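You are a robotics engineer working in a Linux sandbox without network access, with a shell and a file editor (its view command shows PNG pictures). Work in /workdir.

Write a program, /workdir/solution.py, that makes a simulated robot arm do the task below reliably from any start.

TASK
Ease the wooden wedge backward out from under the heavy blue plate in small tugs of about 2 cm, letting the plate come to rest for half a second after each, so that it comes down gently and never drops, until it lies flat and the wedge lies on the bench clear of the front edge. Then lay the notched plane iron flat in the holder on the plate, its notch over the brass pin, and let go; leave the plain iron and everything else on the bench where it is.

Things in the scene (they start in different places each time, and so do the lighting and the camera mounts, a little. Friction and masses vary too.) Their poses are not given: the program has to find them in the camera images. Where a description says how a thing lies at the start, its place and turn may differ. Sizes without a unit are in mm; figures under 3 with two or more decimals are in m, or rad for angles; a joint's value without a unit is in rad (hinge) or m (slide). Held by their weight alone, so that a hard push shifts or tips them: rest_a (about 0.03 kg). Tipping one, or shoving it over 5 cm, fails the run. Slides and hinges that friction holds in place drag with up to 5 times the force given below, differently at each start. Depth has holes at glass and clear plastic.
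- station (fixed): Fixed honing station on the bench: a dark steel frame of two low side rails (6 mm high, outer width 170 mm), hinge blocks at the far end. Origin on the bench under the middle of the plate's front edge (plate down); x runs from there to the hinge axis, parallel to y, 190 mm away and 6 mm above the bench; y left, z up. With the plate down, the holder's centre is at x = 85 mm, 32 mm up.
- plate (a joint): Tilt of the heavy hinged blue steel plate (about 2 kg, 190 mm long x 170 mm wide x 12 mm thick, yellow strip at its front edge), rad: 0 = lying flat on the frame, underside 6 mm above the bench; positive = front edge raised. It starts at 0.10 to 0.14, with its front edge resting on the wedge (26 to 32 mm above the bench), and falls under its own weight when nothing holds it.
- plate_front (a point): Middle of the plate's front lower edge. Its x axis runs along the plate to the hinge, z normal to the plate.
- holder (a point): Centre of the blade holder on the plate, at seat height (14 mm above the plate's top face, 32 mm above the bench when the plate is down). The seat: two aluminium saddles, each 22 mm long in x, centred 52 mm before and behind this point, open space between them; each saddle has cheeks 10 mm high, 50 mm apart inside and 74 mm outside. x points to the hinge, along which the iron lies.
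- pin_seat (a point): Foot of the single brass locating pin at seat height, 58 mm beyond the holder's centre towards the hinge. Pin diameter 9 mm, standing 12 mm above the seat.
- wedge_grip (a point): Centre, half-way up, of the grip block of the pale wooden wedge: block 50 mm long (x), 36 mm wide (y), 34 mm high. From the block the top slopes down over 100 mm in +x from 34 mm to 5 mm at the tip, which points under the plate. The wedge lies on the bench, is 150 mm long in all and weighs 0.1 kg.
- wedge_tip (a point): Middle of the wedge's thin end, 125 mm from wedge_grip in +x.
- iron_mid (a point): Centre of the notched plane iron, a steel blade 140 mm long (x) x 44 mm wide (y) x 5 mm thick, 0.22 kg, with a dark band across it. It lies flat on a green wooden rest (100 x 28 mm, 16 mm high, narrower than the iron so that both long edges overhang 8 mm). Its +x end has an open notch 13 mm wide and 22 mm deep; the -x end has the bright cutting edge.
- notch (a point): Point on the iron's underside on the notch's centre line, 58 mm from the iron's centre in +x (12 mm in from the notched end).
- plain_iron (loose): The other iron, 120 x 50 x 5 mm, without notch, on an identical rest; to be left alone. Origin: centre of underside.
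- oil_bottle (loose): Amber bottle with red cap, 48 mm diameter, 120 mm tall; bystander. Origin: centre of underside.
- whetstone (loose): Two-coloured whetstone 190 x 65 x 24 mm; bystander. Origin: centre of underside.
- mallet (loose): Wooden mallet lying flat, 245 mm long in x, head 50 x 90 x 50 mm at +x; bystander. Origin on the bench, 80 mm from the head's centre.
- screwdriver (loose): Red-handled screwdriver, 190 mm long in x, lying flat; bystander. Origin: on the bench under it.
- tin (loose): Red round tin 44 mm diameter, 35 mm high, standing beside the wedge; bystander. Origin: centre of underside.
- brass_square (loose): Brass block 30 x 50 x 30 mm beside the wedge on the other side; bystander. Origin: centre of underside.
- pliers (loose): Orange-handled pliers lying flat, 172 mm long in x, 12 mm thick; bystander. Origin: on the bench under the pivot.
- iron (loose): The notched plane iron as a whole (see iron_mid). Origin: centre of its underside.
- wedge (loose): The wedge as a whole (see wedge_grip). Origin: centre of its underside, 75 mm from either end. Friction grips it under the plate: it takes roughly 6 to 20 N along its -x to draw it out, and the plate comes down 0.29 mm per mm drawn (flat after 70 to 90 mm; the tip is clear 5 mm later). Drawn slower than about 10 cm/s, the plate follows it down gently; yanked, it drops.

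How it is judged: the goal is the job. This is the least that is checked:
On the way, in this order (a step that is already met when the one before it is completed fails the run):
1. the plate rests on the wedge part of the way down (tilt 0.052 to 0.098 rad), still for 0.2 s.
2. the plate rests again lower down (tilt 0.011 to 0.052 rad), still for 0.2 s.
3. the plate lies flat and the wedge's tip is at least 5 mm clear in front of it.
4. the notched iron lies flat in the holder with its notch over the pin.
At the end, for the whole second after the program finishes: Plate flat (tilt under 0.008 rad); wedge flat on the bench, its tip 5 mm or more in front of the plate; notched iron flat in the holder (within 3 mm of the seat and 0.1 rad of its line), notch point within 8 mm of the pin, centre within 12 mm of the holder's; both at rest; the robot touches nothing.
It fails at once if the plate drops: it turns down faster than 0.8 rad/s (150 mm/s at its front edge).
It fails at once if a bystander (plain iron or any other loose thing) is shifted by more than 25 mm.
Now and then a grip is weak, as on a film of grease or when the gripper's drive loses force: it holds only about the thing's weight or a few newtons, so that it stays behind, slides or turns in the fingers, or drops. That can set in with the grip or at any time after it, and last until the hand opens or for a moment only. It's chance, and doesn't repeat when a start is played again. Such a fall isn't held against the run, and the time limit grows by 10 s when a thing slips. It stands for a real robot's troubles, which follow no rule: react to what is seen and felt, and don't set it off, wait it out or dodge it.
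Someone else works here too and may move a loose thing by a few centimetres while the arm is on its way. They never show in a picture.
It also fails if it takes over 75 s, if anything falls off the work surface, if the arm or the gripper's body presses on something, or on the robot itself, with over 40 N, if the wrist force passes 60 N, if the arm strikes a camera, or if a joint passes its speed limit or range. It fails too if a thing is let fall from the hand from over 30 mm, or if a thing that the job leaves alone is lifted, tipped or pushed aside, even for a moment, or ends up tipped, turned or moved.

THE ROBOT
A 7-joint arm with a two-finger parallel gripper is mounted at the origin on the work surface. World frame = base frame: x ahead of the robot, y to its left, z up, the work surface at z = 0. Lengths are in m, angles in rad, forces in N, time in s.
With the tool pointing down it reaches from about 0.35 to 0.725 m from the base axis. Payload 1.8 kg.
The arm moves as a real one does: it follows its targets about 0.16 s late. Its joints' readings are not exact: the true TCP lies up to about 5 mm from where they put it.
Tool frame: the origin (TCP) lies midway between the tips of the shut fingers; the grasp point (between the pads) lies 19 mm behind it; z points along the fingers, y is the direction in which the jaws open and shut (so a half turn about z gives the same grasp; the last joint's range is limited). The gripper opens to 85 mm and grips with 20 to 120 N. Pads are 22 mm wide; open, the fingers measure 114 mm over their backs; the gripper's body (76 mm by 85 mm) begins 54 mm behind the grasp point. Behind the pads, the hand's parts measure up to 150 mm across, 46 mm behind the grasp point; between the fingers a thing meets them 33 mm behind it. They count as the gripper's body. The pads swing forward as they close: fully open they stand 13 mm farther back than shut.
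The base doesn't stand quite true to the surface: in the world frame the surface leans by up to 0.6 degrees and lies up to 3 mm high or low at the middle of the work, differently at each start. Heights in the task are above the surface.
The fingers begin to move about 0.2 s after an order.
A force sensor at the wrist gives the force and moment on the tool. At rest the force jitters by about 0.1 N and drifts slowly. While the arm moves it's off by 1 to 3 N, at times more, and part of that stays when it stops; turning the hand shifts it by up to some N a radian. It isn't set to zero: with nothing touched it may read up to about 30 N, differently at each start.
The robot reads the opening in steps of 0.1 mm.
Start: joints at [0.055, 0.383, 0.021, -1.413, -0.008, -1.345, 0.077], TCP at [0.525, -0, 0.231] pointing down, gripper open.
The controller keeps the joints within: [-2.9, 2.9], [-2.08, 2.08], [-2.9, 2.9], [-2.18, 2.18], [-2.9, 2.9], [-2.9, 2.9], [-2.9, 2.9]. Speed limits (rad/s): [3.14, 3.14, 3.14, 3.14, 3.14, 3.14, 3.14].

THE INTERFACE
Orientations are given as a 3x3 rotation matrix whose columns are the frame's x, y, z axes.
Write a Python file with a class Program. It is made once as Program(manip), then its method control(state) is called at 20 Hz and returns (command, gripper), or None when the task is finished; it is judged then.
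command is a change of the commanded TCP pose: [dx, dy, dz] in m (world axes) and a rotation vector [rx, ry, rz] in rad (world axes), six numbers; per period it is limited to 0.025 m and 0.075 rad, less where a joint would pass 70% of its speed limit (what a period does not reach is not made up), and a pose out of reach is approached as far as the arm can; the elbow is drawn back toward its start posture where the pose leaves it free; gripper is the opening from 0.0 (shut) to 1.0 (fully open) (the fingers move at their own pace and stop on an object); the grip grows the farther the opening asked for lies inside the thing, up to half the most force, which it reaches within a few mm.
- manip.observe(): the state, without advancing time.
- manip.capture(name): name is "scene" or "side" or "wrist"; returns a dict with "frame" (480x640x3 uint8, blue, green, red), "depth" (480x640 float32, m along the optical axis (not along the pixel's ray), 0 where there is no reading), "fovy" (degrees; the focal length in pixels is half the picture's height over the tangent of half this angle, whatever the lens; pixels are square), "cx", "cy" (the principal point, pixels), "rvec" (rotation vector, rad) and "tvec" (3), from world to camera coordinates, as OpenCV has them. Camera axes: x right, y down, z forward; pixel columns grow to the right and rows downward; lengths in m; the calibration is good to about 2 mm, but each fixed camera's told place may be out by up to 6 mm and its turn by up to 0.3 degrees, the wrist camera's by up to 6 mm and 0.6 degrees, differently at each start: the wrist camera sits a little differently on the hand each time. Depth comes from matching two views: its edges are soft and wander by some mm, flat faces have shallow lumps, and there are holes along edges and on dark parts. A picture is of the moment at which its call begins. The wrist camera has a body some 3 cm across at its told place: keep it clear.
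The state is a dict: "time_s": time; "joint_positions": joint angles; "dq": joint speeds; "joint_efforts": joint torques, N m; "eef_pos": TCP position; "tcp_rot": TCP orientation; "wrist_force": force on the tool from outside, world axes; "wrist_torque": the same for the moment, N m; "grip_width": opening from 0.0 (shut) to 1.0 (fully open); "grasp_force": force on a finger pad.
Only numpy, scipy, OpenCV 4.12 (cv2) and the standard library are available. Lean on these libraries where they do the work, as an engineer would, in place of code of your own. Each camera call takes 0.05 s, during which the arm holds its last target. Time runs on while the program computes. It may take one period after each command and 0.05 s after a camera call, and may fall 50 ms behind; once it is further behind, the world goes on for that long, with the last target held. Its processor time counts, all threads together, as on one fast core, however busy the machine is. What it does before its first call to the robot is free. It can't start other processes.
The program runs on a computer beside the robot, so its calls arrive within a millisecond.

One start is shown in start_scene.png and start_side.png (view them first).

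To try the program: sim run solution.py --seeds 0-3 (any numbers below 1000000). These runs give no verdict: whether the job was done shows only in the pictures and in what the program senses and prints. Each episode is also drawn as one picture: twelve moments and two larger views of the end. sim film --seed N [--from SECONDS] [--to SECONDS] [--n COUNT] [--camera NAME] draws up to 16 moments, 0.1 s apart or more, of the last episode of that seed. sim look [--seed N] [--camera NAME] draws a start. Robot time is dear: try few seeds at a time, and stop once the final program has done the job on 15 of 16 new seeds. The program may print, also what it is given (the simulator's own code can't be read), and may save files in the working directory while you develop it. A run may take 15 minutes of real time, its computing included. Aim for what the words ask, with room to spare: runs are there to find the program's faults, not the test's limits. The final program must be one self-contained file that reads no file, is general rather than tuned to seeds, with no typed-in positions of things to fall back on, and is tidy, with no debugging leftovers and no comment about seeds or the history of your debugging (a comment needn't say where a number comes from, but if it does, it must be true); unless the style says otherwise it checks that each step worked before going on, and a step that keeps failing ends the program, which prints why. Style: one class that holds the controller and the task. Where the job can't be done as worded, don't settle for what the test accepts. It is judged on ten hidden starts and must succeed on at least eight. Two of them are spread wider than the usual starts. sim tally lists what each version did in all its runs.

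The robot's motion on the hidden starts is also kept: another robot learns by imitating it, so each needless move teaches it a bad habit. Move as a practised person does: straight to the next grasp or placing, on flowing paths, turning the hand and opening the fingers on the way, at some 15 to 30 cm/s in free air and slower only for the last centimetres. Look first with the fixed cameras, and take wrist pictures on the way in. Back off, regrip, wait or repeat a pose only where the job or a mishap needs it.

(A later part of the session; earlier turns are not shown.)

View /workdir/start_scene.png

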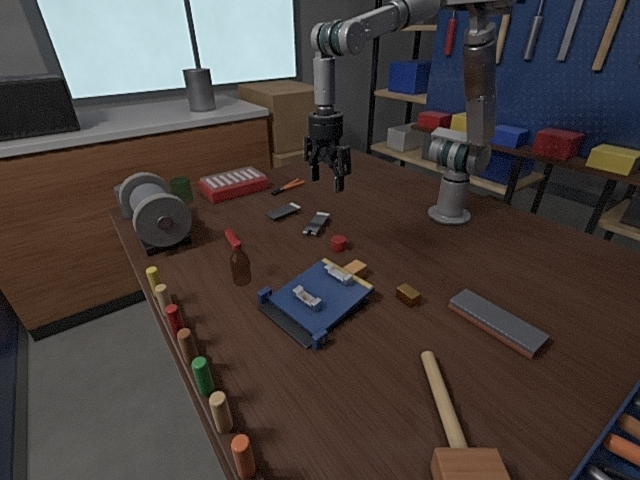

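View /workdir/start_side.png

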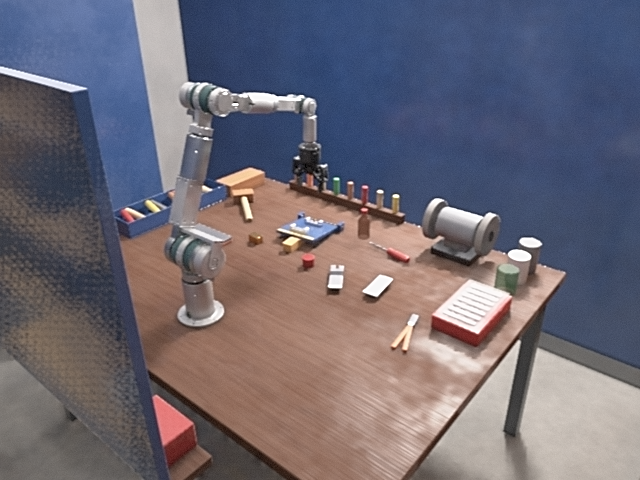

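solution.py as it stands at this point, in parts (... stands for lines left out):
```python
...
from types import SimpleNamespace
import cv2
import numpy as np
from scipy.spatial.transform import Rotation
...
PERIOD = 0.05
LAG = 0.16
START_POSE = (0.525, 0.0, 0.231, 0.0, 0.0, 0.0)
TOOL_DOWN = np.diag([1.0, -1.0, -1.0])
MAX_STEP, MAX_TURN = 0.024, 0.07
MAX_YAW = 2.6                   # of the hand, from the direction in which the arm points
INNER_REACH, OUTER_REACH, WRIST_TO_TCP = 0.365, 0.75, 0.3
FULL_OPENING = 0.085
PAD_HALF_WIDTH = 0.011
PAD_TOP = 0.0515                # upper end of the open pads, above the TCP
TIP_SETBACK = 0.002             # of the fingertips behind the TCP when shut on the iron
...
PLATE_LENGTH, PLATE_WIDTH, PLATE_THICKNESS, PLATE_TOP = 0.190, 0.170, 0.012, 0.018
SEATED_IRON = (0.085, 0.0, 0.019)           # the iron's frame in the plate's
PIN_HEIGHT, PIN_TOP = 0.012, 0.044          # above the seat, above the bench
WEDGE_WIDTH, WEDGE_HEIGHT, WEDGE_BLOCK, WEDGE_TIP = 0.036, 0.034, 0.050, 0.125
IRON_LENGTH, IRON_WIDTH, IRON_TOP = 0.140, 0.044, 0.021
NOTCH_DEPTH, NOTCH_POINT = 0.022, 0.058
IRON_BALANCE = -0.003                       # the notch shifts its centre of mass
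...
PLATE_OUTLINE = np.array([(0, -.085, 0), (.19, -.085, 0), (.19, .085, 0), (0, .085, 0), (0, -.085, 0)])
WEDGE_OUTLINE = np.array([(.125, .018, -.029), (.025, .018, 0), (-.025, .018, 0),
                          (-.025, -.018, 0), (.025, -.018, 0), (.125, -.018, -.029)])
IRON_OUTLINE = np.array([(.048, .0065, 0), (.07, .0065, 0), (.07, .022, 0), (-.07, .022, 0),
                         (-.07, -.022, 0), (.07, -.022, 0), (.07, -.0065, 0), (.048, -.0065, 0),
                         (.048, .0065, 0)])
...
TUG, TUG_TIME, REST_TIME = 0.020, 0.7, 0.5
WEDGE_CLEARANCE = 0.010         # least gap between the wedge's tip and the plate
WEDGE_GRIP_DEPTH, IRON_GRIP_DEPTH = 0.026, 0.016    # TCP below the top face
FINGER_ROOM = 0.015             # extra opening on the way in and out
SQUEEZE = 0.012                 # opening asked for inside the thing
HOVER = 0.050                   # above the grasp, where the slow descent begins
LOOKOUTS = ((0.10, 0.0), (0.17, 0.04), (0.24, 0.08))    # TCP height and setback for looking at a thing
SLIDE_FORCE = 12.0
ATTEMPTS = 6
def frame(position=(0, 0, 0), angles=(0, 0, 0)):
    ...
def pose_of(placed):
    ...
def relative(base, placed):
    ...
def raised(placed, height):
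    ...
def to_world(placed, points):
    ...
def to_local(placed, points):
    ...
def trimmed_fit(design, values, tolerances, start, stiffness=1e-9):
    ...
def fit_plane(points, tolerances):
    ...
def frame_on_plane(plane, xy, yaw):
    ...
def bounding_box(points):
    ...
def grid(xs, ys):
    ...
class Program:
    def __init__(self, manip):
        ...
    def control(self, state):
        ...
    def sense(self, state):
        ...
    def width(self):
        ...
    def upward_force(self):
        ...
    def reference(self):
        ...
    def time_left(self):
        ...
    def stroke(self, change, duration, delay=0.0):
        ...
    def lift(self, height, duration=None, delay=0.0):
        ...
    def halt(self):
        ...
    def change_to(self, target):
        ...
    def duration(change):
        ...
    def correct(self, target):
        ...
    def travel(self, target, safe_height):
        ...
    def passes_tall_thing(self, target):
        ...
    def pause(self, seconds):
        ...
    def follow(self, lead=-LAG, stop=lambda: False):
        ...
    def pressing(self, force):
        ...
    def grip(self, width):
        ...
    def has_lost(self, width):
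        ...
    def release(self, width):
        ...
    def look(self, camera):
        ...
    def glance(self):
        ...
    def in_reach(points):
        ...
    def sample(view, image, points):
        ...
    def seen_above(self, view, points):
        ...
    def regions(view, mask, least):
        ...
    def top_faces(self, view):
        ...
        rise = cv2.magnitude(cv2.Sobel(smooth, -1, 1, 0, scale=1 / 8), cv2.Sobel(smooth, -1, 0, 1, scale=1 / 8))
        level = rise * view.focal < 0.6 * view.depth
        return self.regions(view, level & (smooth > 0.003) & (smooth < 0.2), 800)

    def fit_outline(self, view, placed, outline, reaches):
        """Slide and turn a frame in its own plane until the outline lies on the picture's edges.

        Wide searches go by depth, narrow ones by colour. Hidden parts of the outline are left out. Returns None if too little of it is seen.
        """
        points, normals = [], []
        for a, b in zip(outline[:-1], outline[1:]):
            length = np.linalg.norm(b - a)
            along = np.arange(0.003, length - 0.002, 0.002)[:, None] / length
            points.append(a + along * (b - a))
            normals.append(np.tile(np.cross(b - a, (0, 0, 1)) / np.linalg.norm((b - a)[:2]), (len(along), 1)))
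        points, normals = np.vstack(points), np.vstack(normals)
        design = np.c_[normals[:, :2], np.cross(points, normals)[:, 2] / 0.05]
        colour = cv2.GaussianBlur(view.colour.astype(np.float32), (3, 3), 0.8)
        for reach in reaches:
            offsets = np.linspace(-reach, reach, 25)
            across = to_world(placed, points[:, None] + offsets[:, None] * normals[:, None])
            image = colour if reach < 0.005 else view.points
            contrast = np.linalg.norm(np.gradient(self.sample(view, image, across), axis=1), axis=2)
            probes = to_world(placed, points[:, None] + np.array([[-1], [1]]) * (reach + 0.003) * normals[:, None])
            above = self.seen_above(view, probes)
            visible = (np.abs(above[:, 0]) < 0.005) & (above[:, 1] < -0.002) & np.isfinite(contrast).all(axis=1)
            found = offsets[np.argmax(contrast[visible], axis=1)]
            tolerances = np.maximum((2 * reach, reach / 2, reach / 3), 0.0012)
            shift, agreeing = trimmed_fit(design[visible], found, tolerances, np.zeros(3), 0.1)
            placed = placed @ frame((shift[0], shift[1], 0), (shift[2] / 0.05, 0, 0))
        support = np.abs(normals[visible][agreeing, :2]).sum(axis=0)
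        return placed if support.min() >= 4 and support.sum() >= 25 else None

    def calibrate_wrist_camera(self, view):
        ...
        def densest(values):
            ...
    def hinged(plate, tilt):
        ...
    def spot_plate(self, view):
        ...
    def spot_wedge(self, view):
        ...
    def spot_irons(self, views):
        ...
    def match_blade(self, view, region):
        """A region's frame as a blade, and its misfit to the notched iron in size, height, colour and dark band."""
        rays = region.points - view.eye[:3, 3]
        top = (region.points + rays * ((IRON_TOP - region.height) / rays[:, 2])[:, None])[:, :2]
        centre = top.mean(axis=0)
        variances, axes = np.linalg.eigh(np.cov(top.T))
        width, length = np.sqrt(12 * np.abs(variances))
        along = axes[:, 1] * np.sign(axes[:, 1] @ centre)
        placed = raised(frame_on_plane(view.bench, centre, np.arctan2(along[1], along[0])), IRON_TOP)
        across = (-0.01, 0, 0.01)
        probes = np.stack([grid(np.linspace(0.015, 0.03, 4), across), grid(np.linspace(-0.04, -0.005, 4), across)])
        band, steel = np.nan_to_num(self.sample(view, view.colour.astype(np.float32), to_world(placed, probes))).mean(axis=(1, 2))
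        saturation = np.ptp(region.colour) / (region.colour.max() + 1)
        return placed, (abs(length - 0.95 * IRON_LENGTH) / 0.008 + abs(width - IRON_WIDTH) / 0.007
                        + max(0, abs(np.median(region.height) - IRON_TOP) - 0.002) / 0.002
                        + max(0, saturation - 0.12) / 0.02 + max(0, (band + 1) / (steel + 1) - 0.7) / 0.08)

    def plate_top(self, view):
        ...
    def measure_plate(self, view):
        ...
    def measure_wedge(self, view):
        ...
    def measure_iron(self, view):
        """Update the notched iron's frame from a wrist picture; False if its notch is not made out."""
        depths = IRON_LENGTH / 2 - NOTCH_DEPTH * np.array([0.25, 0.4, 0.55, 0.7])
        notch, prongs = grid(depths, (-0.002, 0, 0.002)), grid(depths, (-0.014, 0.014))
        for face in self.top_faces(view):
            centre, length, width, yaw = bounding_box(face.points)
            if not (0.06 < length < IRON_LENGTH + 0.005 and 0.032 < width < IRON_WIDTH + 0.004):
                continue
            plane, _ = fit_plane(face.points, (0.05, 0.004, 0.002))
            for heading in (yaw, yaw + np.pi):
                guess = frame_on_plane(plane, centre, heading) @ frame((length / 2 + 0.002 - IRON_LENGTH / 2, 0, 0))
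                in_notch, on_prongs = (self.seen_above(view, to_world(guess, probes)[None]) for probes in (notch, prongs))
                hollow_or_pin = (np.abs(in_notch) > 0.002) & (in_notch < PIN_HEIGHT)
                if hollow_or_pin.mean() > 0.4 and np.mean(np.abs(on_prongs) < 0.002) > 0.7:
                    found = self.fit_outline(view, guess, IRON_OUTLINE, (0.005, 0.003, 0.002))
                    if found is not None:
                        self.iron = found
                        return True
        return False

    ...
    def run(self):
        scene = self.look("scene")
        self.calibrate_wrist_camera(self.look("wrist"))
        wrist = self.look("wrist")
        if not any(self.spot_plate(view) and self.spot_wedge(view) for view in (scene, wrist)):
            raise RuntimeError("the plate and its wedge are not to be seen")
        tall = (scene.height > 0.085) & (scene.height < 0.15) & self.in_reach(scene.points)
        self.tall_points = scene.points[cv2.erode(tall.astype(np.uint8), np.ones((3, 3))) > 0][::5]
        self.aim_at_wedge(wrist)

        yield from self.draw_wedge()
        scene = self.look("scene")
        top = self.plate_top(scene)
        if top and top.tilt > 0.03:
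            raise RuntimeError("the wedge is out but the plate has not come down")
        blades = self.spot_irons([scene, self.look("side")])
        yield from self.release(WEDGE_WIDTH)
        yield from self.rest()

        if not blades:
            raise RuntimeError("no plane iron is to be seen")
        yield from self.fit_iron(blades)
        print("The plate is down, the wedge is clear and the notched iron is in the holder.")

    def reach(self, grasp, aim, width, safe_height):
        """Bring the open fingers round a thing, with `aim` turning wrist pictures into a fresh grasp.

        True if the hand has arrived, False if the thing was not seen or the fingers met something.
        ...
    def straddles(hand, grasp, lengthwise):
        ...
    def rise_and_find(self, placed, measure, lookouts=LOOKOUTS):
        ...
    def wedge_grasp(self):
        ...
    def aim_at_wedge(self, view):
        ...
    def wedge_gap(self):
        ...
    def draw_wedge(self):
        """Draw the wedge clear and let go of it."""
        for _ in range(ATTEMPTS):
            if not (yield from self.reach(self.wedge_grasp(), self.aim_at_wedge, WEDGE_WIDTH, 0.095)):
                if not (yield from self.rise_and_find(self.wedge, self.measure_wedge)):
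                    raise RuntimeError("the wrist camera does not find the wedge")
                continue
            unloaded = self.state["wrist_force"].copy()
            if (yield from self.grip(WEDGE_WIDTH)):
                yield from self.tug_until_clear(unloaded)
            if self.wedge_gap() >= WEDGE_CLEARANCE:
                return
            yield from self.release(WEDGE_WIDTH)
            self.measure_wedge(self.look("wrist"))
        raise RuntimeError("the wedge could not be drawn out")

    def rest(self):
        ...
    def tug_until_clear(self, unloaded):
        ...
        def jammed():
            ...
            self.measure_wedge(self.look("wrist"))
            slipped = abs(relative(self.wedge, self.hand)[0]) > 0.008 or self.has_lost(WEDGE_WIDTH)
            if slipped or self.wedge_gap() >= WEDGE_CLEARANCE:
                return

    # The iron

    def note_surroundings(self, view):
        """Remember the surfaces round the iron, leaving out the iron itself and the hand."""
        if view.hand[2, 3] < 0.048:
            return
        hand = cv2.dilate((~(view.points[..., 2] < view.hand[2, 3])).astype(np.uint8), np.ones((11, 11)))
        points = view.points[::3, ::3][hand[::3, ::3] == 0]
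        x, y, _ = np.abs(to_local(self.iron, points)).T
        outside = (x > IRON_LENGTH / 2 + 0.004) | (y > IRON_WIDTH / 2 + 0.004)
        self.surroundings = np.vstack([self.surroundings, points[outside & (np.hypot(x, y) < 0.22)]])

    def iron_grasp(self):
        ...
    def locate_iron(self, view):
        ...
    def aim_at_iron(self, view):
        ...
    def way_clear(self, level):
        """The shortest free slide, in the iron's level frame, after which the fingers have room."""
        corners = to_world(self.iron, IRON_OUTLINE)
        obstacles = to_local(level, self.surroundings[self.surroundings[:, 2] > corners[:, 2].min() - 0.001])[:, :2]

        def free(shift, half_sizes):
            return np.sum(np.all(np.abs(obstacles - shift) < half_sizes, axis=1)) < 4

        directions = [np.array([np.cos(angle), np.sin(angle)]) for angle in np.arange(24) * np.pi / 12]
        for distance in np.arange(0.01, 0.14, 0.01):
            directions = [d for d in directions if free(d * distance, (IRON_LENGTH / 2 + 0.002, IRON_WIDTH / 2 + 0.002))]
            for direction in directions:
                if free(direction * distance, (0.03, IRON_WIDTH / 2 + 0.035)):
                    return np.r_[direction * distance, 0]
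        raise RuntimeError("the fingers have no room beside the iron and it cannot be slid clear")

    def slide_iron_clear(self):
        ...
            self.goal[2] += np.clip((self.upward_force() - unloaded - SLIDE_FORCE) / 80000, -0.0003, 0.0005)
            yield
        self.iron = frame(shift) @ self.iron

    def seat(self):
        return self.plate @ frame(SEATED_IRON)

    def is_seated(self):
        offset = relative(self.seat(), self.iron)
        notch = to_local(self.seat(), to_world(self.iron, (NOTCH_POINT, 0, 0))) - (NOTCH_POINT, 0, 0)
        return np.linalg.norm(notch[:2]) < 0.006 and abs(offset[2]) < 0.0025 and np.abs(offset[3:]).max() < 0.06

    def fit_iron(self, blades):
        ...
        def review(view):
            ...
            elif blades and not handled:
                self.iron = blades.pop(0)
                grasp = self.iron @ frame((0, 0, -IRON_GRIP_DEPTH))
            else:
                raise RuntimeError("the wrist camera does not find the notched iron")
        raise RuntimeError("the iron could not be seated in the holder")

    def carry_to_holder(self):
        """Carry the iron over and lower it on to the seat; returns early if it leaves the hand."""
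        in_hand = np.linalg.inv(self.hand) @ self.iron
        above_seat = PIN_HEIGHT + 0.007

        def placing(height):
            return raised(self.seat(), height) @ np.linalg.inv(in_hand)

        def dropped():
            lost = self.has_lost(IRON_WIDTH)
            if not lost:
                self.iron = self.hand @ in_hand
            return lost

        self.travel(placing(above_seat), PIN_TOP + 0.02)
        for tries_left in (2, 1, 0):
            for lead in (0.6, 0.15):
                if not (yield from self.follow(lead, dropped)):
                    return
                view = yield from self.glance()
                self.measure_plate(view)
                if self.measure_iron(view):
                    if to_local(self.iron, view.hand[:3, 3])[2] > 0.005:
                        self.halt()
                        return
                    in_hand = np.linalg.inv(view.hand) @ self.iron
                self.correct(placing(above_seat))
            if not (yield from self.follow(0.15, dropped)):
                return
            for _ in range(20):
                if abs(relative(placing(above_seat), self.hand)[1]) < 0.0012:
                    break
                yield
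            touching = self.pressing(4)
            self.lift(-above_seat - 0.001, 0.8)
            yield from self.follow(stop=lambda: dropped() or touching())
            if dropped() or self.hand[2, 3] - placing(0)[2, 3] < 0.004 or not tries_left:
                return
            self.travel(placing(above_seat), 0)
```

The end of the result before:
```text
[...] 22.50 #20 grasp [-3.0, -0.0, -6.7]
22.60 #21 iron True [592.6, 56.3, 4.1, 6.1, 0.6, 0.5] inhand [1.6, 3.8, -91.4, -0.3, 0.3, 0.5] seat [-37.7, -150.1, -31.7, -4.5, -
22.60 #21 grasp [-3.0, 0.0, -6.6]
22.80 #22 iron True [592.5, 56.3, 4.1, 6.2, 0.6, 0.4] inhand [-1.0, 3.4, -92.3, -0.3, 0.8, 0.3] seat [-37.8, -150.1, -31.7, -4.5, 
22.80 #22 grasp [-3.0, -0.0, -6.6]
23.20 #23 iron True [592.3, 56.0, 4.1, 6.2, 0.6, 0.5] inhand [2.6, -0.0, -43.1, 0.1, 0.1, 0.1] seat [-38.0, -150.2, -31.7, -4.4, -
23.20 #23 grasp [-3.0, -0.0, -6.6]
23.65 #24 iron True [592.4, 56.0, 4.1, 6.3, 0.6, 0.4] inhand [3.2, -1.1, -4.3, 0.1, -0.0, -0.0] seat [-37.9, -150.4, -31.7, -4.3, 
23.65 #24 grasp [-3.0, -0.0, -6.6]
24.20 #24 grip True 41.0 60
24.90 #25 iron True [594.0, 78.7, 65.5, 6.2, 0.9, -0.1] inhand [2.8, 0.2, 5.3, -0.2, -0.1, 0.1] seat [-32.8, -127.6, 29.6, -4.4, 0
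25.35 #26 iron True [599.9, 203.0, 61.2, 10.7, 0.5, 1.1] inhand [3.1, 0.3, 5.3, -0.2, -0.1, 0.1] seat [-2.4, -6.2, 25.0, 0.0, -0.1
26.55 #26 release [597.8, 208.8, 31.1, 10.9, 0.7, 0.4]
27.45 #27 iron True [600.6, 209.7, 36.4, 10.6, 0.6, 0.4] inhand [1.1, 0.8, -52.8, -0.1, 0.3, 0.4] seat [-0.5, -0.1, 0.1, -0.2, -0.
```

```bash
cd /workdir; python3 - <<'E'
s=open('solution.py').read()
def rep(a,b):
    global s
    assert s.count(a)==1,a
    s=s.replace(a,b)
a=s.index("    def is_seated");b=s.index("    def carry_to_holder")
s=s[:a]+'''    def notch_error(self):
        notch = to_local(self.seat(), to_world(self.iron, (NOTCH_POINT, 0, 0)))
        return np.hypot(notch[0] - NOTCH_POINT, notch[1])

    def is_seated(self):
        offset = relative(self.seat(), self.iron)
        return self.notch_error() < 0.006 and abs(offset[2]) < 0.0025 and np.abs(offset[3:]).max() < 0.06

    def fit_iron(self, blades):
        """Move the notched iron into the holder, picking it up again if it slips or sits badly."""
        def review(view):
            self.measure_plate(view)
            return self.locate_iron(view)

        def next_blade():
            if not blades:
                raise RuntimeError("the notched iron is not to be found")
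            self.iron = blades.pop(0)
            return self.iron @ frame((IRON_BALANCE, 0, -IRON_GRIP_DEPTH))

        grasp, handled = next_blade(), False
        for _ in range(ATTEMPTS):
            if grasp is None:
                yield from self.slide_iron_clear()
            elif (yield from self.reach(grasp, self.aim_at_iron, IRON_WIDTH, PIN_TOP + 0.04)):
                handled, blades = True, []
                if (yield from self.grip(IRON_WIDTH)):
                    yield from self.carry_to_holder()
                yield from self.release(IRON_WIDTH)
                self.forget_surroundings()
            elif not handled:
                self.forget_surroundings()

            if not (yield from self.rise_and_find(self.iron, review)):
                grasp = next_blade()
                continue
            if self.is_seated():
                return
            print("The iron is not in the holder yet; going for it again.")
            if self.iron_grasp() is None:
                yield from self.rise_and_find(self.iron, review, LOOKOUTS[1:])
            grasp = self.iron_grasp()
            if grasp is None and not handled:
                raise RuntimeError("the fingers have no room beside the iron on its rest")
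        raise RuntimeError("the iron could not be seated in the holder")

'''+s[b:]
rep("""    def note_surroundings(self, view):
""","""    def forget_surroundings(self):
        self.surroundings = np.empty((0, 3))

    def note_surroundings(self, view):
""")
rep("""
        if not blades:
            raise RuntimeError("no plane iron is to be seen")
""","\n")
rep("""        print("The plate is down, the wedge is clear and the notched iron is in the holder.")
""","""        print(f"Done: the wedge lies {self.wedge_gap() * 1000:.0f} mm clear of the plate and the iron is seated, "
              f"its notch {self.notch_error() * 1000:.1f} mm from the pin.")
""")
rep("""                return
            yield from self.release(WEDGE_WIDTH)
""","""                return
            print("The wedge stayed behind; gripping it again.")
            yield from self.release(WEDGE_WIDTH)
""")
rep("""            self.travel(placing(above_seat), 0)
""","""            print("The iron met something above the seat; lining it up again.")
            self.travel(placing(above_seat), 0)
""")
rep("""        band, steel = np.nan_to_num(self.sample(view, view.colour.astype(np.float32), to_world(placed, probes))).mean(axis=(1, 2))
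""","""        colours = self.sample(view, view.colour.astype(np.float32), to_world(placed, probes))
        band, steel = np.nan_to_num(colours).mean(axis=(1, 2))
""")
rep("""        Wide searches go by depth, narrow ones by colour. Hidden parts of the outline are left out. Returns None if too little of it is seen.
""","""        Each pass searches `reach` to either side: wide ones by depth, narrow ones by colour.
        Hidden parts of the outline are left out. Returns None if too little of it is seen.
""")
rep("""                in_notch, on_prongs = (self.seen_above(view, to_world(guess, probes)[None]) for probes in (notch, prongs))
""","""                in_notch = self.seen_above(view, to_world(guess, notch)[None])
                on_prongs = self.seen_above(view, to_world(guess, prongs)[None])
""")
rep("""            directions = [d for d in directions if free(d * distance, (IRON_LENGTH / 2 + 0.002, IRON_WIDTH / 2 + 0.002))]
""","""            directions = [direction for direction in directions if free(direction * distance, blade)]
""")
rep("""                if free(direction * distance, (0.03, IRON_WIDTH / 2 + 0.035)):""","""                if free(direction * distance, fingers):""")
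rep("""        directions = [np.array([np.cos""","""        blade, fingers = (IRON_LENGTH / 2 + 0.002, IRON_WIDTH / 2 + 0.002), (0.03, IRON_WIDTH / 2 + 0.035)
        directions = [np.array([np.cos""")
open('solution.py','w').write(s)
E
awk 'length>120{print FILENAME": "FNR}' solution.py; cat solution.py
```

```text
"""Ease the wedge out from under the plate, then seat the notched plane iron in the holder.

Frames are 4x4 matrices in the world with z up. The plate's sits in the middle of its top front
edge, the wedge's on top of its grip block, the iron's in the middle of its top face, and the
hand's at the TCP with x toward the wrist camera. Motion is a sum of overlapping minimum-jerk
strokes in (x, y, z, yaw, pitch, roll), so corners round off and corrections blend in.
"""
from types import SimpleNamespace

import cv2
import numpy as np
from scipy.spatial.transform import Rotation

# Robot
PERIOD = 0.05
LAG = 0.16
START_POSE = (0.525, 0.0, 0.231, 0.0, 0.0, 0.0)
TOOL_DOWN = np.diag([1.0, -1.0, -1.0])
MAX_STEP, MAX_TURN = 0.024, 0.07
MAX_YAW = 2.6                   # of the hand, from the direction in which the arm points
INNER_REACH, OUTER_REACH, WRIST_TO_TCP = 0.365, 0.75, 0.3
FULL_OPENING = 0.085
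PAD_HALF_WIDTH = 0.011
PAD_TOP = 0.0515                # upper end of the open pads, above the TCP
TIP_SETBACK = 0.002             # of the fingertips behind the TCP when shut on the iron

# Things
PLATE_LENGTH, PLATE_WIDTH, PLATE_THICKNESS, PLATE_TOP = 0.190, 0.170, 0.012, 0.018
SEATED_IRON = (0.085, 0.0, 0.019)           # the iron's frame in the plate's
PIN_HEIGHT, PIN_TOP = 0.012, 0.044          # above the seat, above the bench
WEDGE_WIDTH, WEDGE_HEIGHT, WEDGE_BLOCK, WEDGE_TIP = 0.036, 0.034, 0.050, 0.125
IRON_LENGTH, IRON_WIDTH, IRON_TOP = 0.140, 0.044, 0.021
NOTCH_DEPTH, NOTCH_POINT = 0.022, 0.058
IRON_BALANCE = -0.003                       # the notch shifts its centre of mass

# Outlines of the top faces, counter-clockwise
PLATE_OUTLINE = np.array([(0, -.085, 0), (.19, -.085, 0), (.19, .085, 0), (0, .085, 0), (0, -.085, 0)])
WEDGE_OUTLINE = np.array([(.125, .018, -.029), (.025, .018, 0), (-.025, .018, 0),
                          (-.025, -.018, 0), (.025, -.018, 0), (.125, -.018, -.029)])
IRON_OUTLINE = np.array([(.048, .0065, 0), (.07, .0065, 0), (.07, .022, 0), (-.07, .022, 0),
                         (-.07, -.022, 0), (.07, -.022, 0), (.07, -.0065, 0), (.048, -.0065, 0),
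                         (.048, .0065, 0)])

# How the job is done
TUG, TUG_TIME, REST_TIME = 0.020, 0.7, 0.5
WEDGE_CLEARANCE = 0.010         # least gap between the wedge's tip and the plate
WEDGE_GRIP_DEPTH, IRON_GRIP_DEPTH = 0.026, 0.016    # TCP below the top face
FINGER_ROOM = 0.015             # extra opening on the way in and out
SQUEEZE = 0.012                 # opening asked for inside the thing
HOVER = 0.050                   # above the grasp, where the slow descent begins
LOOKOUTS = ((0.10, 0.0), (0.17, 0.04), (0.24, 0.08))    # TCP height and setback for looking at a thing
SLIDE_FORCE = 12.0
ATTEMPTS = 6


def frame(position=(0, 0, 0), angles=(0, 0, 0)):
    """Frame from a position and (yaw, pitch, roll)."""
    result = np.eye(4)
    result[:3, :3] = Rotation.from_euler("ZYX", angles).as_matrix()
    result[:3, 3] = position
    return result


def pose_of(placed):
    """(x, y, z, yaw, pitch, roll) of a frame."""
    return np.r_[placed[:3, 3], Rotation.from_matrix(placed[:3, :3]).as_euler("ZYX")]


def relative(base, placed):
    """Pose of one frame as seen from another."""
    return pose_of(np.linalg.inv(base) @ placed)


def raised(placed, height):
    return frame((0, 0, height)) @ placed


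def to_world(placed, points):
    return np.asarray(points) @ placed[:3, :3].T + placed[:3, 3]


def to_local(placed, points):
    return (np.asarray(points) - placed[:3, 3]) @ placed[:3, :3]


def trimmed_fit(design, values, tolerances, start, stiffness=1e-9):
    """Linear least squares on the rows within a shrinking tolerance; also returns those rows."""
    solution = start = np.asarray(start, float)
    for tolerance in tolerances:
        rows = np.abs(values - design @ solution) < tolerance
        kept = design[rows]
        solution = start + np.linalg.solve(kept.T @ kept + stiffness * np.eye(len(start)),
                                           kept.T @ (values[rows] - kept @ start))
    return solution, rows


def fit_plane(points, tolerances):
    """Coefficients of z = a x + b y + c, and the points that lie on that plane."""
    design = np.c_[points[:, :2], np.ones(len(points))]
    return trimmed_fit(design, points[:, 2], tolerances, (0, 0, np.median(points[:, 2])))


def frame_on_plane(plane, xy, yaw):
    x_axis = np.array([np.cos(yaw), np.sin(yaw), plane[0] * np.cos(yaw) + plane[1] * np.sin(yaw)])
    z_axis = np.array([-plane[0], -plane[1], 1.0])
    axes = np.column_stack([x_axis, np.cross(z_axis, x_axis), z_axis])
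    result = frame((xy[0], xy[1], plane @ (xy[0], xy[1], 1)))
    result[:3, :3] = axes / np.linalg.norm(axes, axis=0)
    return result


def bounding_box(points):
    """Centre, length, width and yaw (pointing away from the robot) of points seen from above."""
    centre, (length, width), angle = cv2.minAreaRect(points[:, :2].astype(np.float32) * 1000)
    if width > length:
        length, width, angle = width, length, angle + 90
    yaw = np.radians(angle)
    if np.dot(centre, (np.cos(yaw), np.sin(yaw))) < 0:
        yaw += np.pi
    return np.array(centre) / 1000, length / 1000, width / 1000, yaw


def grid(xs, ys):
    return np.array([(x, y, 0.0) for x in xs for y in ys])


class Program:
    def __init__(self, manip):
        cv2.setNumThreads(1)
        self.manip = manip
        self.state = None
        self.hand = None                    # measured frame of the hand
        self.clock = 0.0
        self.goal = np.array(START_POSE)    # where the strokes will end
        self.strokes = []
        self.commanded = frame(START_POSE[:3])
        self.opening = FULL_OPENING
        self.mount_error = np.zeros(3)      # of the wrist camera, in the hand's frame
        self.plate = None                   # as it lies, or will lie, when flat
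        self.wedge = None
        self.iron = None
        self.surroundings = np.empty((0, 3))
        self.tall_points = None
        self.rest_ends = 0.0
        self.task = self.run()

    # ------------------------------------------------------------------ controller

    def control(self, state):
        self.sense(state)
        try:
            next(self.task)
        except StopIteration:
            return None
        except RuntimeError as reason:
            print(f"Giving up: {reason}.")
            return None
        self.clock += PERIOD
        pose = self.reference()
        step = pose[:3] - self.commanded[:3, 3]
        turn = Rotation.from_matrix(frame(angles=pose[3:])[:3, :3] @ self.commanded[:3, :3].T).as_rotvec()
        step *= MAX_STEP / max(np.linalg.norm(step), MAX_STEP)
        turn *= MAX_TURN / max(np.linalg.norm(turn), MAX_TURN)
        self.commanded[:3, 3] += step
        self.commanded[:3, :3] = Rotation.from_rotvec(turn).as_matrix() @ self.commanded[:3, :3]
        return np.r_[step, turn], self.opening / FULL_OPENING

    def sense(self, state):
        self.state = state
        self.hand = frame(state["eef_pos"])
        self.hand[:3, :3] = np.asarray(state["tcp_rot"]) @ TOOL_DOWN

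    def width(self):
        return self.state["grip_width"] * FULL_OPENING

    def upward_force(self):
        return self.state["wrist_force"][2]

    def reference(self):
        pose = self.goal.copy()
        for start, duration, change in self.strokes:
            u = np.clip((self.clock - start) / duration, 0, 1)
            pose -= change * (1 - u ** 3 * (10 - 15 * u + 6 * u * u))
        return pose

    def time_left(self):
        """Until the last stroke ends; negative afterwards."""
        return max((start + duration for start, duration, _ in self.strokes), default=0) - self.clock

    def stroke(self, change, duration, delay=0.0):
        self.strokes = [s for s in self.strokes if s[0] + s[1] > self.clock]
        self.strokes.append((self.clock + delay, duration, change))
        self.goal = self.goal + change

    def lift(self, height, duration=None, delay=0.0):
        change = np.array([0, 0, height, 0, 0, 0])
        self.stroke(change, duration or self.duration(change), delay)

    def halt(self):
        self.goal = self.reference()
        self.strokes = [(self.clock - PERIOD, PERIOD, np.zeros(6))]

    def change_to(self, target):
        pose = pose_of(target)
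        heading = np.arctan2(pose[1], pose[0])
        twist = (pose[3] - heading + np.pi) % (2 * np.pi) - np.pi
        if abs(twist) > MAX_YAW:
            raise RuntimeError("the wrist cannot turn far enough for the grasp")
        pose[3] = heading + twist
        return pose - self.goal

    @staticmethod
    def duration(change):
        return 0.25 + max(np.linalg.norm(change[:3]) / 0.21, np.linalg.norm(change[3:]) / 0.7)

    def correct(self, target):
        """Blend a change of target into the motion under way."""
        change = self.change_to(target)
        self.stroke(change, max(self.duration(change), self.time_left()))

    def travel(self, target, safe_height):
        """One arc to the target, with the TCP no lower than safe_height between the ends."""
        change = self.change_to(target)
        top = max(safe_height, target[2, 3])
        if np.linalg.norm(change[:2]) < 0.04:
            top = target[2, 3]
        if self.passes_tall_thing(target):
            top = max(top, self.tall_points[:, 2].max() + 0.03)
        change[2], delay = top - self.goal[2], 0.0
        if change[2] > 0:
            delay = 0.4 * self.duration(change * (0, 0, 1, 0, 0, 0))
            self.lift(change[2])
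            change[2] = 0
        duration = self.duration(change)
        self.stroke(change, duration, delay)
        if top > target[2, 3]:
            self.lift(target[2, 3] - top, delay=delay + max(0.6 * duration, duration - 0.4))

    def passes_tall_thing(self, target):
        path = np.linspace(self.goal[:2], target[:2, 3], 12)
        return np.any(np.linalg.norm(self.tall_points[:, None, :2] - path, axis=2) < 0.105)

    def pause(self, seconds):
        for _ in range(round(seconds / PERIOD)):
            yield

    def follow(self, lead=-LAG, stop=lambda: False):
        """Move on until `lead` seconds before the strokes end; False if `stop` halted the arm."""
        while self.time_left() > lead:
            yield
            if stop():
                self.halt()
                return False
        return True

    def pressing(self, force):
        """A test for the hand being pushed up by `force` more than it is now."""
        limit = self.upward_force() + force
        return lambda: self.upward_force() > limit

    def grip(self, width):
        """Close on a thing of known width; True if it is between the pads."""
        self.opening = width - SQUEEZE
        yield from self.pause(0.3)
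        for _ in range(20):
            before = self.width()
            yield
            if abs(self.width() - before) < 0.0002 and before < width + FINGER_ROOM / 2:
                break
        return not self.has_lost(width) and self.width() < width + 0.004

    def has_lost(self, width):
        return self.width() < width - SQUEEZE / 2

    def release(self, width):
        self.opening = width + FINGER_ROOM
        for _ in range(20):
            yield
            if self.width() > self.opening - FINGER_ROOM / 2:
                break

    # ------------------------------------------------------------------ pictures

    def look(self, camera):
        """A picture with a world point and a height above the bench for each pixel."""
        self.sense(self.manip.observe())
        shot = self.manip.capture(camera)
        eye = np.eye(4)
        eye[:3, :3] = Rotation.from_rotvec(np.ravel(shot["rvec"])).as_matrix().T
        eye[:3, 3] = -eye[:3, :3] @ np.ravel(shot["tvec"])
        if camera == "wrist":
            eye[:3, 3] -= self.hand[:3, :3] @ self.mount_error
        depth = cv2.medianBlur(shot["depth"], 3)
        depth[depth <= 0] = np.nan
        rows, columns = depth.shape
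        focal = rows / 2 / np.tan(np.radians(shot["fovy"]) / 2)
        right = ((np.arange(columns) - shot["cx"]) / focal).astype(np.float32)
        down = ((np.arange(rows) - shot["cy"]) / focal).astype(np.float32)
        points = cv2.transform(cv2.merge([depth * right, depth * down[:, None], depth]), eye[:3])
        sparse = points[::5, ::5].reshape(-1, 3)
        sparse = sparse[self.in_reach(sparse) & (np.abs(sparse[:, 2]) < 0.015)]
        bench = fit_plane(sparse, (0.008, 0.004, 0.003, 0.002))[0] if len(sparse) > 100 else np.zeros(3)
        height = cv2.transform(points, np.array([[-bench[0], -bench[1], 1, -bench[2]]]))
        return SimpleNamespace(colour=shot["frame"], depth=depth, points=points, height=height, bench=bench,
                               eye=eye, focal=focal, centre=(shot["cx"], shot["cy"]), hand=self.hand)

    def glance(self):
        """A wrist picture on the move; the steps before and after it make up for the period it takes."""
        self.clock += PERIOD / 2
        yield
        self.clock += PERIOD / 2
        return self.look("wrist")

    @staticmethod
    def in_reach(points):
        radius = np.hypot(points[..., 0], points[..., 1])
        return (points[..., 0] > 0.1) & (radius > 0.22) & (radius < 0.9)

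    @staticmethod
    def sample(view, image, points):
        """Values of a float image where a 2-D array of world points shows; NaN outside the picture."""
        seen = to_local(view.eye, points)
        pixels = (seen[..., :2] / seen[..., 2:] * view.focal + view.centre).astype(np.float32)
        return cv2.remap(image, pixels, None, cv2.INTER_LINEAR, borderValue=(np.nan,) * 4)

    def seen_above(self, view, points):
        """How much higher than these points the surface is that shows in their place."""
        return self.sample(view, view.points, points)[..., 2] - points[..., 2]

    @staticmethod
    def regions(view, mask, least):
        """The connected regions of a mask that have at least so many pixels, largest first."""
        _, labels, stats, _ = cv2.connectedComponentsWithStats(mask.astype(np.uint8), connectivity=4)
        for label in np.argsort(-stats[1:, cv2.CC_STAT_AREA]) + 1:
            left, top, width, height, area = stats[label]
            if area < least:
                break
            rows, columns = np.nonzero(labels[top:top + height, left:left + width] == label)
            stride = 1 + area // 6000
            pixels = rows[::stride] + top, columns[::stride] + left
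            yield SimpleNamespace(points=view.points[pixels], height=view.height[pixels],
                                  colour=view.colour[pixels].mean(axis=0))

    def top_faces(self, view):
        """Smooth, roughly level surfaces above the bench in a wrist picture."""
        smooth = cv2.GaussianBlur(view.height, (5, 5), 1.2)
        rise = cv2.magnitude(cv2.Sobel(smooth, -1, 1, 0, scale=1 / 8), cv2.Sobel(smooth, -1, 0, 1, scale=1 / 8))
        level = rise * view.focal < 0.6 * view.depth
        return self.regions(view, level & (smooth > 0.003) & (smooth < 0.2), 800)
< truncated lines 350-531 >
...aw + np.pi):
                guess = frame_on_plane(plane, centre, heading) @ frame((length / 2 + 0.002 - IRON_LENGTH / 2, 0, 0))
                in_notch = self.seen_above(view, to_world(guess, notch)[None])
                on_prongs = self.seen_above(view, to_world(guess, prongs)[None])
                hollow_or_pin = (np.abs(in_notch) > 0.002) & (in_notch < PIN_HEIGHT)
                if hollow_or_pin.mean() > 0.4 and np.mean(np.abs(on_prongs) < 0.002) > 0.7:
                    found = self.fit_outline(view, guess, IRON_OUTLINE, (0.005, 0.003, 0.002))
                    if found is not None:
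                        self.iron = found
                        return True
        return False

    # ------------------------------------------------------------------ the task

    def run(self):
        scene = self.look("scene")
        self.calibrate_wrist_camera(self.look("wrist"))
        wrist = self.look("wrist")
        if not any(self.spot_plate(view) and self.spot_wedge(view) for view in (scene, wrist)):
            raise RuntimeError("the plate and its wedge are not to be seen")
        tall = (scene.height > 0.085) & (scene.height < 0.15) & self.in_reach(scene.points)
        self.tall_points = scene.points[cv2.erode(tall.astype(np.uint8), np.ones((3, 3))) > 0][::5]
        self.aim_at_wedge(wrist)

        yield from self.draw_wedge()
        scene = self.look("scene")
        top = self.plate_top(scene)
        if top and top.tilt > 0.03:
            raise RuntimeError("the wedge is out but the plate has not come down")
        blades = self.spot_irons([scene, self.look("side")])
        yield from self.release(WEDGE_WIDTH)
        yield from self.rest()

        yield from self.fit_iron(blades)
        print(f"Done: the wedge lies {self.wedge_gap() * 1000:.0f} mm clear of the plate and the iron is seated, "
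              f"its notch {self.notch_error() * 1000:.1f} mm from the pin.")

    def reach(self, grasp, aim, width, safe_height):
        """Bring the open fingers round a thing, with `aim` turning wrist pictures into a fresh grasp.

        True if the hand has arrived, False if the thing was not seen or the fingers met something.
        """
        self.opening = width + FINGER_ROOM
        if self.straddles(self.hand, grasp, 0.04):
            self.correct(grasp)
            return (yield from self.follow(0.1, self.pressing(10)))
        self.travel(raised(grasp, HOVER), safe_height)
        for attempt in range(ATTEMPTS):
            seen = False
            for lead in (0.75, 0.35):
                yield from self.follow(lead)
                fresh = aim((yield from self.glance()))
                if fresh is not None:
                    grasp, seen = fresh, True
                    self.correct(raised(grasp, HOVER))
            if not seen:
                return False
            yield from self.follow(0.25)
            blocked = self.pressing(10)
            self.lift(-HOVER, 0.9)
            for lead in (0.65, 0.2):
                if not (yield from self.follow(lead, blocked)):
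                    return False
                fresh = aim((yield from self.glance()))
                if fresh is None:
                    moved = attempt == 0
                else:
                    moved, grasp = not self.straddles(grasp, fresh, 0.015), fresh
                if moved:
                    self.halt()
                    self.travel(raised(grasp, HOVER), safe_height)
                    break
                self.correct(grasp)
            else:
                return (yield from self.follow(0.2, blocked))
        return False

    @staticmethod
    def straddles(hand, grasp, lengthwise):
        """Whether open fingers at `hand` can slide to `grasp` without being raised."""
        return np.all(np.abs(relative(hand, grasp)[:4]) < (lengthwise, 0.005, 0.006, 0.12))

    def rise_and_find(self, placed, measure, lookouts=LOOKOUTS):
        """Look down on where a thing was last known, from higher up if need be; True once found."""
        pose = pose_of(placed)
        for height, back in lookouts:
            self.travel(frame((pose[0], pose[1], height), (pose[3], 0, 0)) @ frame((-back, 0, 0)), height)
            yield from self.follow(0.0)
            if measure(self.look("wrist")):
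                return True
        return False

    # The wedge

    def wedge_grasp(self):
        """Leans away from the robot if the pull would end too near the base for an upright hand."""
        end = to_world(self.wedge, (self.wedge_gap() - WEDGE_CLEARANCE - TUG / 2, 0, 0))
        lean = np.clip((INNER_REACH - np.hypot(end[0], end[1])) / WRIST_TO_TCP, 0, 0.2)
        return self.wedge @ frame((0, 0, -WEDGE_GRIP_DEPTH), (0, lean, 0))

    def aim_at_wedge(self, view):
        self.measure_plate(view)
        return self.wedge_grasp() if self.measure_wedge(view) else None

    def wedge_gap(self):
        """How far the wedge's tip lies in front of the plate."""
        corners = to_world(self.wedge, grid([WEDGE_TIP], (-WEDGE_WIDTH / 2, WEDGE_WIDTH / 2)))
        return -to_local(self.plate, corners)[:, 0].max()

    def draw_wedge(self):
        """Draw the wedge clear and let go of it."""
        for _ in range(ATTEMPTS):
            if not (yield from self.reach(self.wedge_grasp(), self.aim_at_wedge, WEDGE_WIDTH, 0.095)):
                if not (yield from self.rise_and_find(self.wedge, self.measure_wedge)):
                    raise RuntimeError("the wrist camera does not find the wedge")
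                continue
            unloaded = self.state["wrist_force"].copy()
            if (yield from self.grip(WEDGE_WIDTH)):
                yield from self.tug_until_clear(unloaded)
            if self.wedge_gap() >= WEDGE_CLEARANCE:
                return
            print("The wedge stayed behind; gripping it again.")
            yield from self.release(WEDGE_WIDTH)
            self.measure_wedge(self.look("wrist"))
        raise RuntimeError("the wedge could not be drawn out")

    def rest(self):
        while self.state["time_s"] < self.rest_ends:
            yield

    def tug_until_clear(self, unloaded):
        """Tug and rest in turn, until the wedge is clear or is seen to have slipped in the fingers."""
        def jammed():
            return np.linalg.norm(self.state["wrist_force"] - unloaded) > 40

        give = 0.004        # how far the arm yields to the pull
        for _ in range(10):
            yield from self.rest()
            backward, in_hand = -self.wedge[:3, 0], np.linalg.inv(self.hand) @ self.wedge
            length = np.clip(WEDGE_CLEARANCE + 0.005 - self.wedge_gap(), 0.9 * TUG, TUG)
            ease = np.clip((self.upward_force() - unloaded[2] - 2) / 20000, -0.0004, 0.0008)
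            self.stroke(np.r_[backward * (length + 0.8 * give) + (0, 0, ease), 0, 0, 0], TUG_TIME)
            yield from self.follow(stop=jammed)

            # Taking the tension out of the arm keeps the wedge from creeping on.
            tension = self.goal[:2] - self.hand[:2, 3]
            give = np.clip(backward[:2] @ tension, 0, TUG)
            self.stroke(np.r_[-tension, 0, 0, 0, 0], 0.1)
            self.rest_ends = self.state["time_s"] + REST_TIME
            yield from self.follow(-0.1)
            self.wedge = self.hand @ in_hand
            self.measure_wedge(self.look("wrist"))
            slipped = abs(relative(self.wedge, self.hand)[0]) > 0.008 or self.has_lost(WEDGE_WIDTH)
            if slipped or self.wedge_gap() >= WEDGE_CLEARANCE:
                return

    # The iron

    def forget_surroundings(self):
        self.surroundings = np.empty((0, 3))

    def note_surroundings(self, view):
        """Remember the surfaces round the iron, leaving out the iron itself and the hand."""
        if view.hand[2, 3] < 0.048:
            return
        hand = cv2.dilate((~(view.points[..., 2] < view.hand[2, 3])).astype(np.uint8), np.ones((11, 11)))
        points = view.points[::3, ::3][hand[::3, ::3] == 0]
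        x, y, _ = np.abs(to_local(self.iron, points)).T
        outside = (x > IRON_LENGTH / 2 + 0.004) | (y > IRON_WIDTH / 2 + 0.004)
        self.surroundings = np.vstack([self.surroundings, points[outside & (np.hypot(x, y) < 0.22)]])

    def iron_grasp(self):
        """The grasp nearest the iron's balance point that leaves the fingers room; None if none does."""
        x, y, z = to_local(self.iron, self.surroundings).T
        beside = (np.abs(y) > IRON_WIDTH / 2 + 0.005) & (np.abs(y) < IRON_WIDTH / 2 + 0.022)
        for along in (IRON_BALANCE, 0.01, -0.014, 0.024, -0.024):
            under = np.sort(z[beside & (np.abs(x - along) < PAD_HALF_WIDTH + 0.003)])
            if len(under) >= 20:
                floor = max(np.median(under), under[-6] - 0.001)
                if floor < -0.003:
                    return self.iron @ frame((along, 0, max(-IRON_GRIP_DEPTH, floor - TIP_SETBACK + 0.0005)))
        return None

    def locate_iron(self, view):
        found = self.measure_iron(view)
        if found:
            self.note_surroundings(view)
        return found

    def aim_at_iron(self, view):
        return self.iron_grasp() if self.locate_iron(view) else None

    def way_clear(self, level):
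        """The shortest free slide, in the iron's level frame, after which the fingers have room."""
        corners = to_world(self.iron, IRON_OUTLINE)
        obstacles = to_local(level, self.surroundings[self.surroundings[:, 2] > corners[:, 2].min() - 0.001])[:, :2]

        def free(shift, half_sizes):
            return np.sum(np.all(np.abs(obstacles - shift) < half_sizes, axis=1)) < 4

        blade, fingers = (IRON_LENGTH / 2 + 0.002, IRON_WIDTH / 2 + 0.002), (0.03, IRON_WIDTH / 2 + 0.035)
        directions = [np.array([np.cos(angle), np.sin(angle)]) for angle in np.arange(24) * np.pi / 12]
        for distance in np.arange(0.01, 0.14, 0.01):
            directions = [direction for direction in directions if free(direction * distance, blade)]
            for direction in directions:
                if free(direction * distance, fingers):
                    return np.r_[direction * distance, 0]
        raise RuntimeError("the fingers have no room beside the iron and it cannot be slid clear")

    def slide_iron_clear(self):
        """Press on a fallen, hemmed-in iron with the shut fingertips and slide it into the open."""
        pose = pose_of(self.iron)
        level = frame(pose[:3], (pose[3], 0, 0))
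        shift = level[:3, :3] @ self.way_clear(level)
        self.opening = 0.0
        self.travel(raised(level, 0.012), PIN_TOP + 0.02)
        yield from self.follow(0.0)
        unloaded = self.upward_force()
        self.lift(-0.016, 1.0)
        yield from self.follow(stop=self.pressing(5))
        duration = 0.5 + np.linalg.norm(shift) / 0.06
        self.stroke(np.r_[shift, 0, 0, 0], duration, 0.2)
        for _ in range(round((duration + 0.2 + LAG) / PERIOD)):
            self.goal[2] += np.clip((self.upward_force() - unloaded - SLIDE_FORCE) / 80000, -0.0003, 0.0005)
            yield
        self.iron = frame(shift) @ self.iron

    def seat(self):
        return self.plate @ frame(SEATED_IRON)

    def notch_error(self):
        notch = to_local(self.seat(), to_world(self.iron, (NOTCH_POINT, 0, 0)))
        return np.hypot(notch[0] - NOTCH_POINT, notch[1])

    def is_seated(self):
        offset = relative(self.seat(), self.iron)
        return self.notch_error() < 0.006 and abs(offset[2]) < 0.0025 and np.abs(offset[3:]).max() < 0.06

    def fit_iron(self, blades):
        """Move the notched iron into the holder, picking it up again if it slips or sits badly."""
        def review(view):
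            self.measure_plate(view)
            return self.locate_iron(view)

        def next_blade():
            if not blades:
                raise RuntimeError("the notched iron is not to be found")
            self.iron = blades.pop(0)
            return self.iron @ frame((IRON_BALANCE, 0, -IRON_GRIP_DEPTH))

        grasp, handled = next_blade(), False
        for _ in range(ATTEMPTS):
            if grasp is None:
                yield from self.slide_iron_clear()
            elif (yield from self.reach(grasp, self.aim_at_iron, IRON_WIDTH, PIN_TOP + 0.04)):
                handled, blades = True, []
                if (yield from self.grip(IRON_WIDTH)):
                    yield from self.carry_to_holder()
                yield from self.release(IRON_WIDTH)
                self.forget_surroundings()
            elif not handled:
                self.forget_surroundings()

            if not (yield from self.rise_and_find(self.iron, review)):
                grasp = next_blade()
                continue
            if self.is_seated():
                return
            print("The iron is not in the holder yet; going for it again.")
            if self.iron_grasp() is None:
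                yield from self.rise_and_find(self.iron, review, LOOKOUTS[1:])
            grasp = self.iron_grasp()
            if grasp is None and not handled:
                raise RuntimeError("the fingers have no room beside the iron on its rest")
        raise RuntimeError("the iron could not be seated in the holder")

    def carry_to_holder(self):
        """Carry the iron over and lower it on to the seat; returns early if it leaves the hand."""
        in_hand = np.linalg.inv(self.hand) @ self.iron
        above_seat = PIN_HEIGHT + 0.007

        def placing(height):
            return raised(self.seat(), height) @ np.linalg.inv(in_hand)

        def dropped():
            lost = self.has_lost(IRON_WIDTH)
            if not lost:
                self.iron = self.hand @ in_hand
            return lost

        self.travel(placing(above_seat), PIN_TOP + 0.02)
        for tries_left in (2, 1, 0):
            for lead in (0.6, 0.15):
                if not (yield from self.follow(lead, dropped)):
                    return
                view = yield from self.glance()
                self.measure_plate(view)
                if self.measure_iron(view):
                    if to_local(self.iron, view.hand[:3, 3])[2] > 0.005:
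                        self.halt()
                        return
                    in_hand = np.linalg.inv(view.hand) @ self.iron
                self.correct(placing(above_seat))
            if not (yield from self.follow(0.15, dropped)):
                return
            for _ in range(20):
                if abs(relative(placing(above_seat), self.hand)[1]) < 0.0012:
                    break
                yield
            touching = self.pressing(4)
            self.lift(-above_seat - 0.001, 0.8)
            yield from self.follow(stop=lambda: dropped() or touching())
            if dropped() or self.hand[2, 3] - placing(0)[2, 3] < 0.004 or not tries_left:
                return
            print("The iron met something above the seat; lining it up again.")
            self.travel(placing(above_seat), 0)
```

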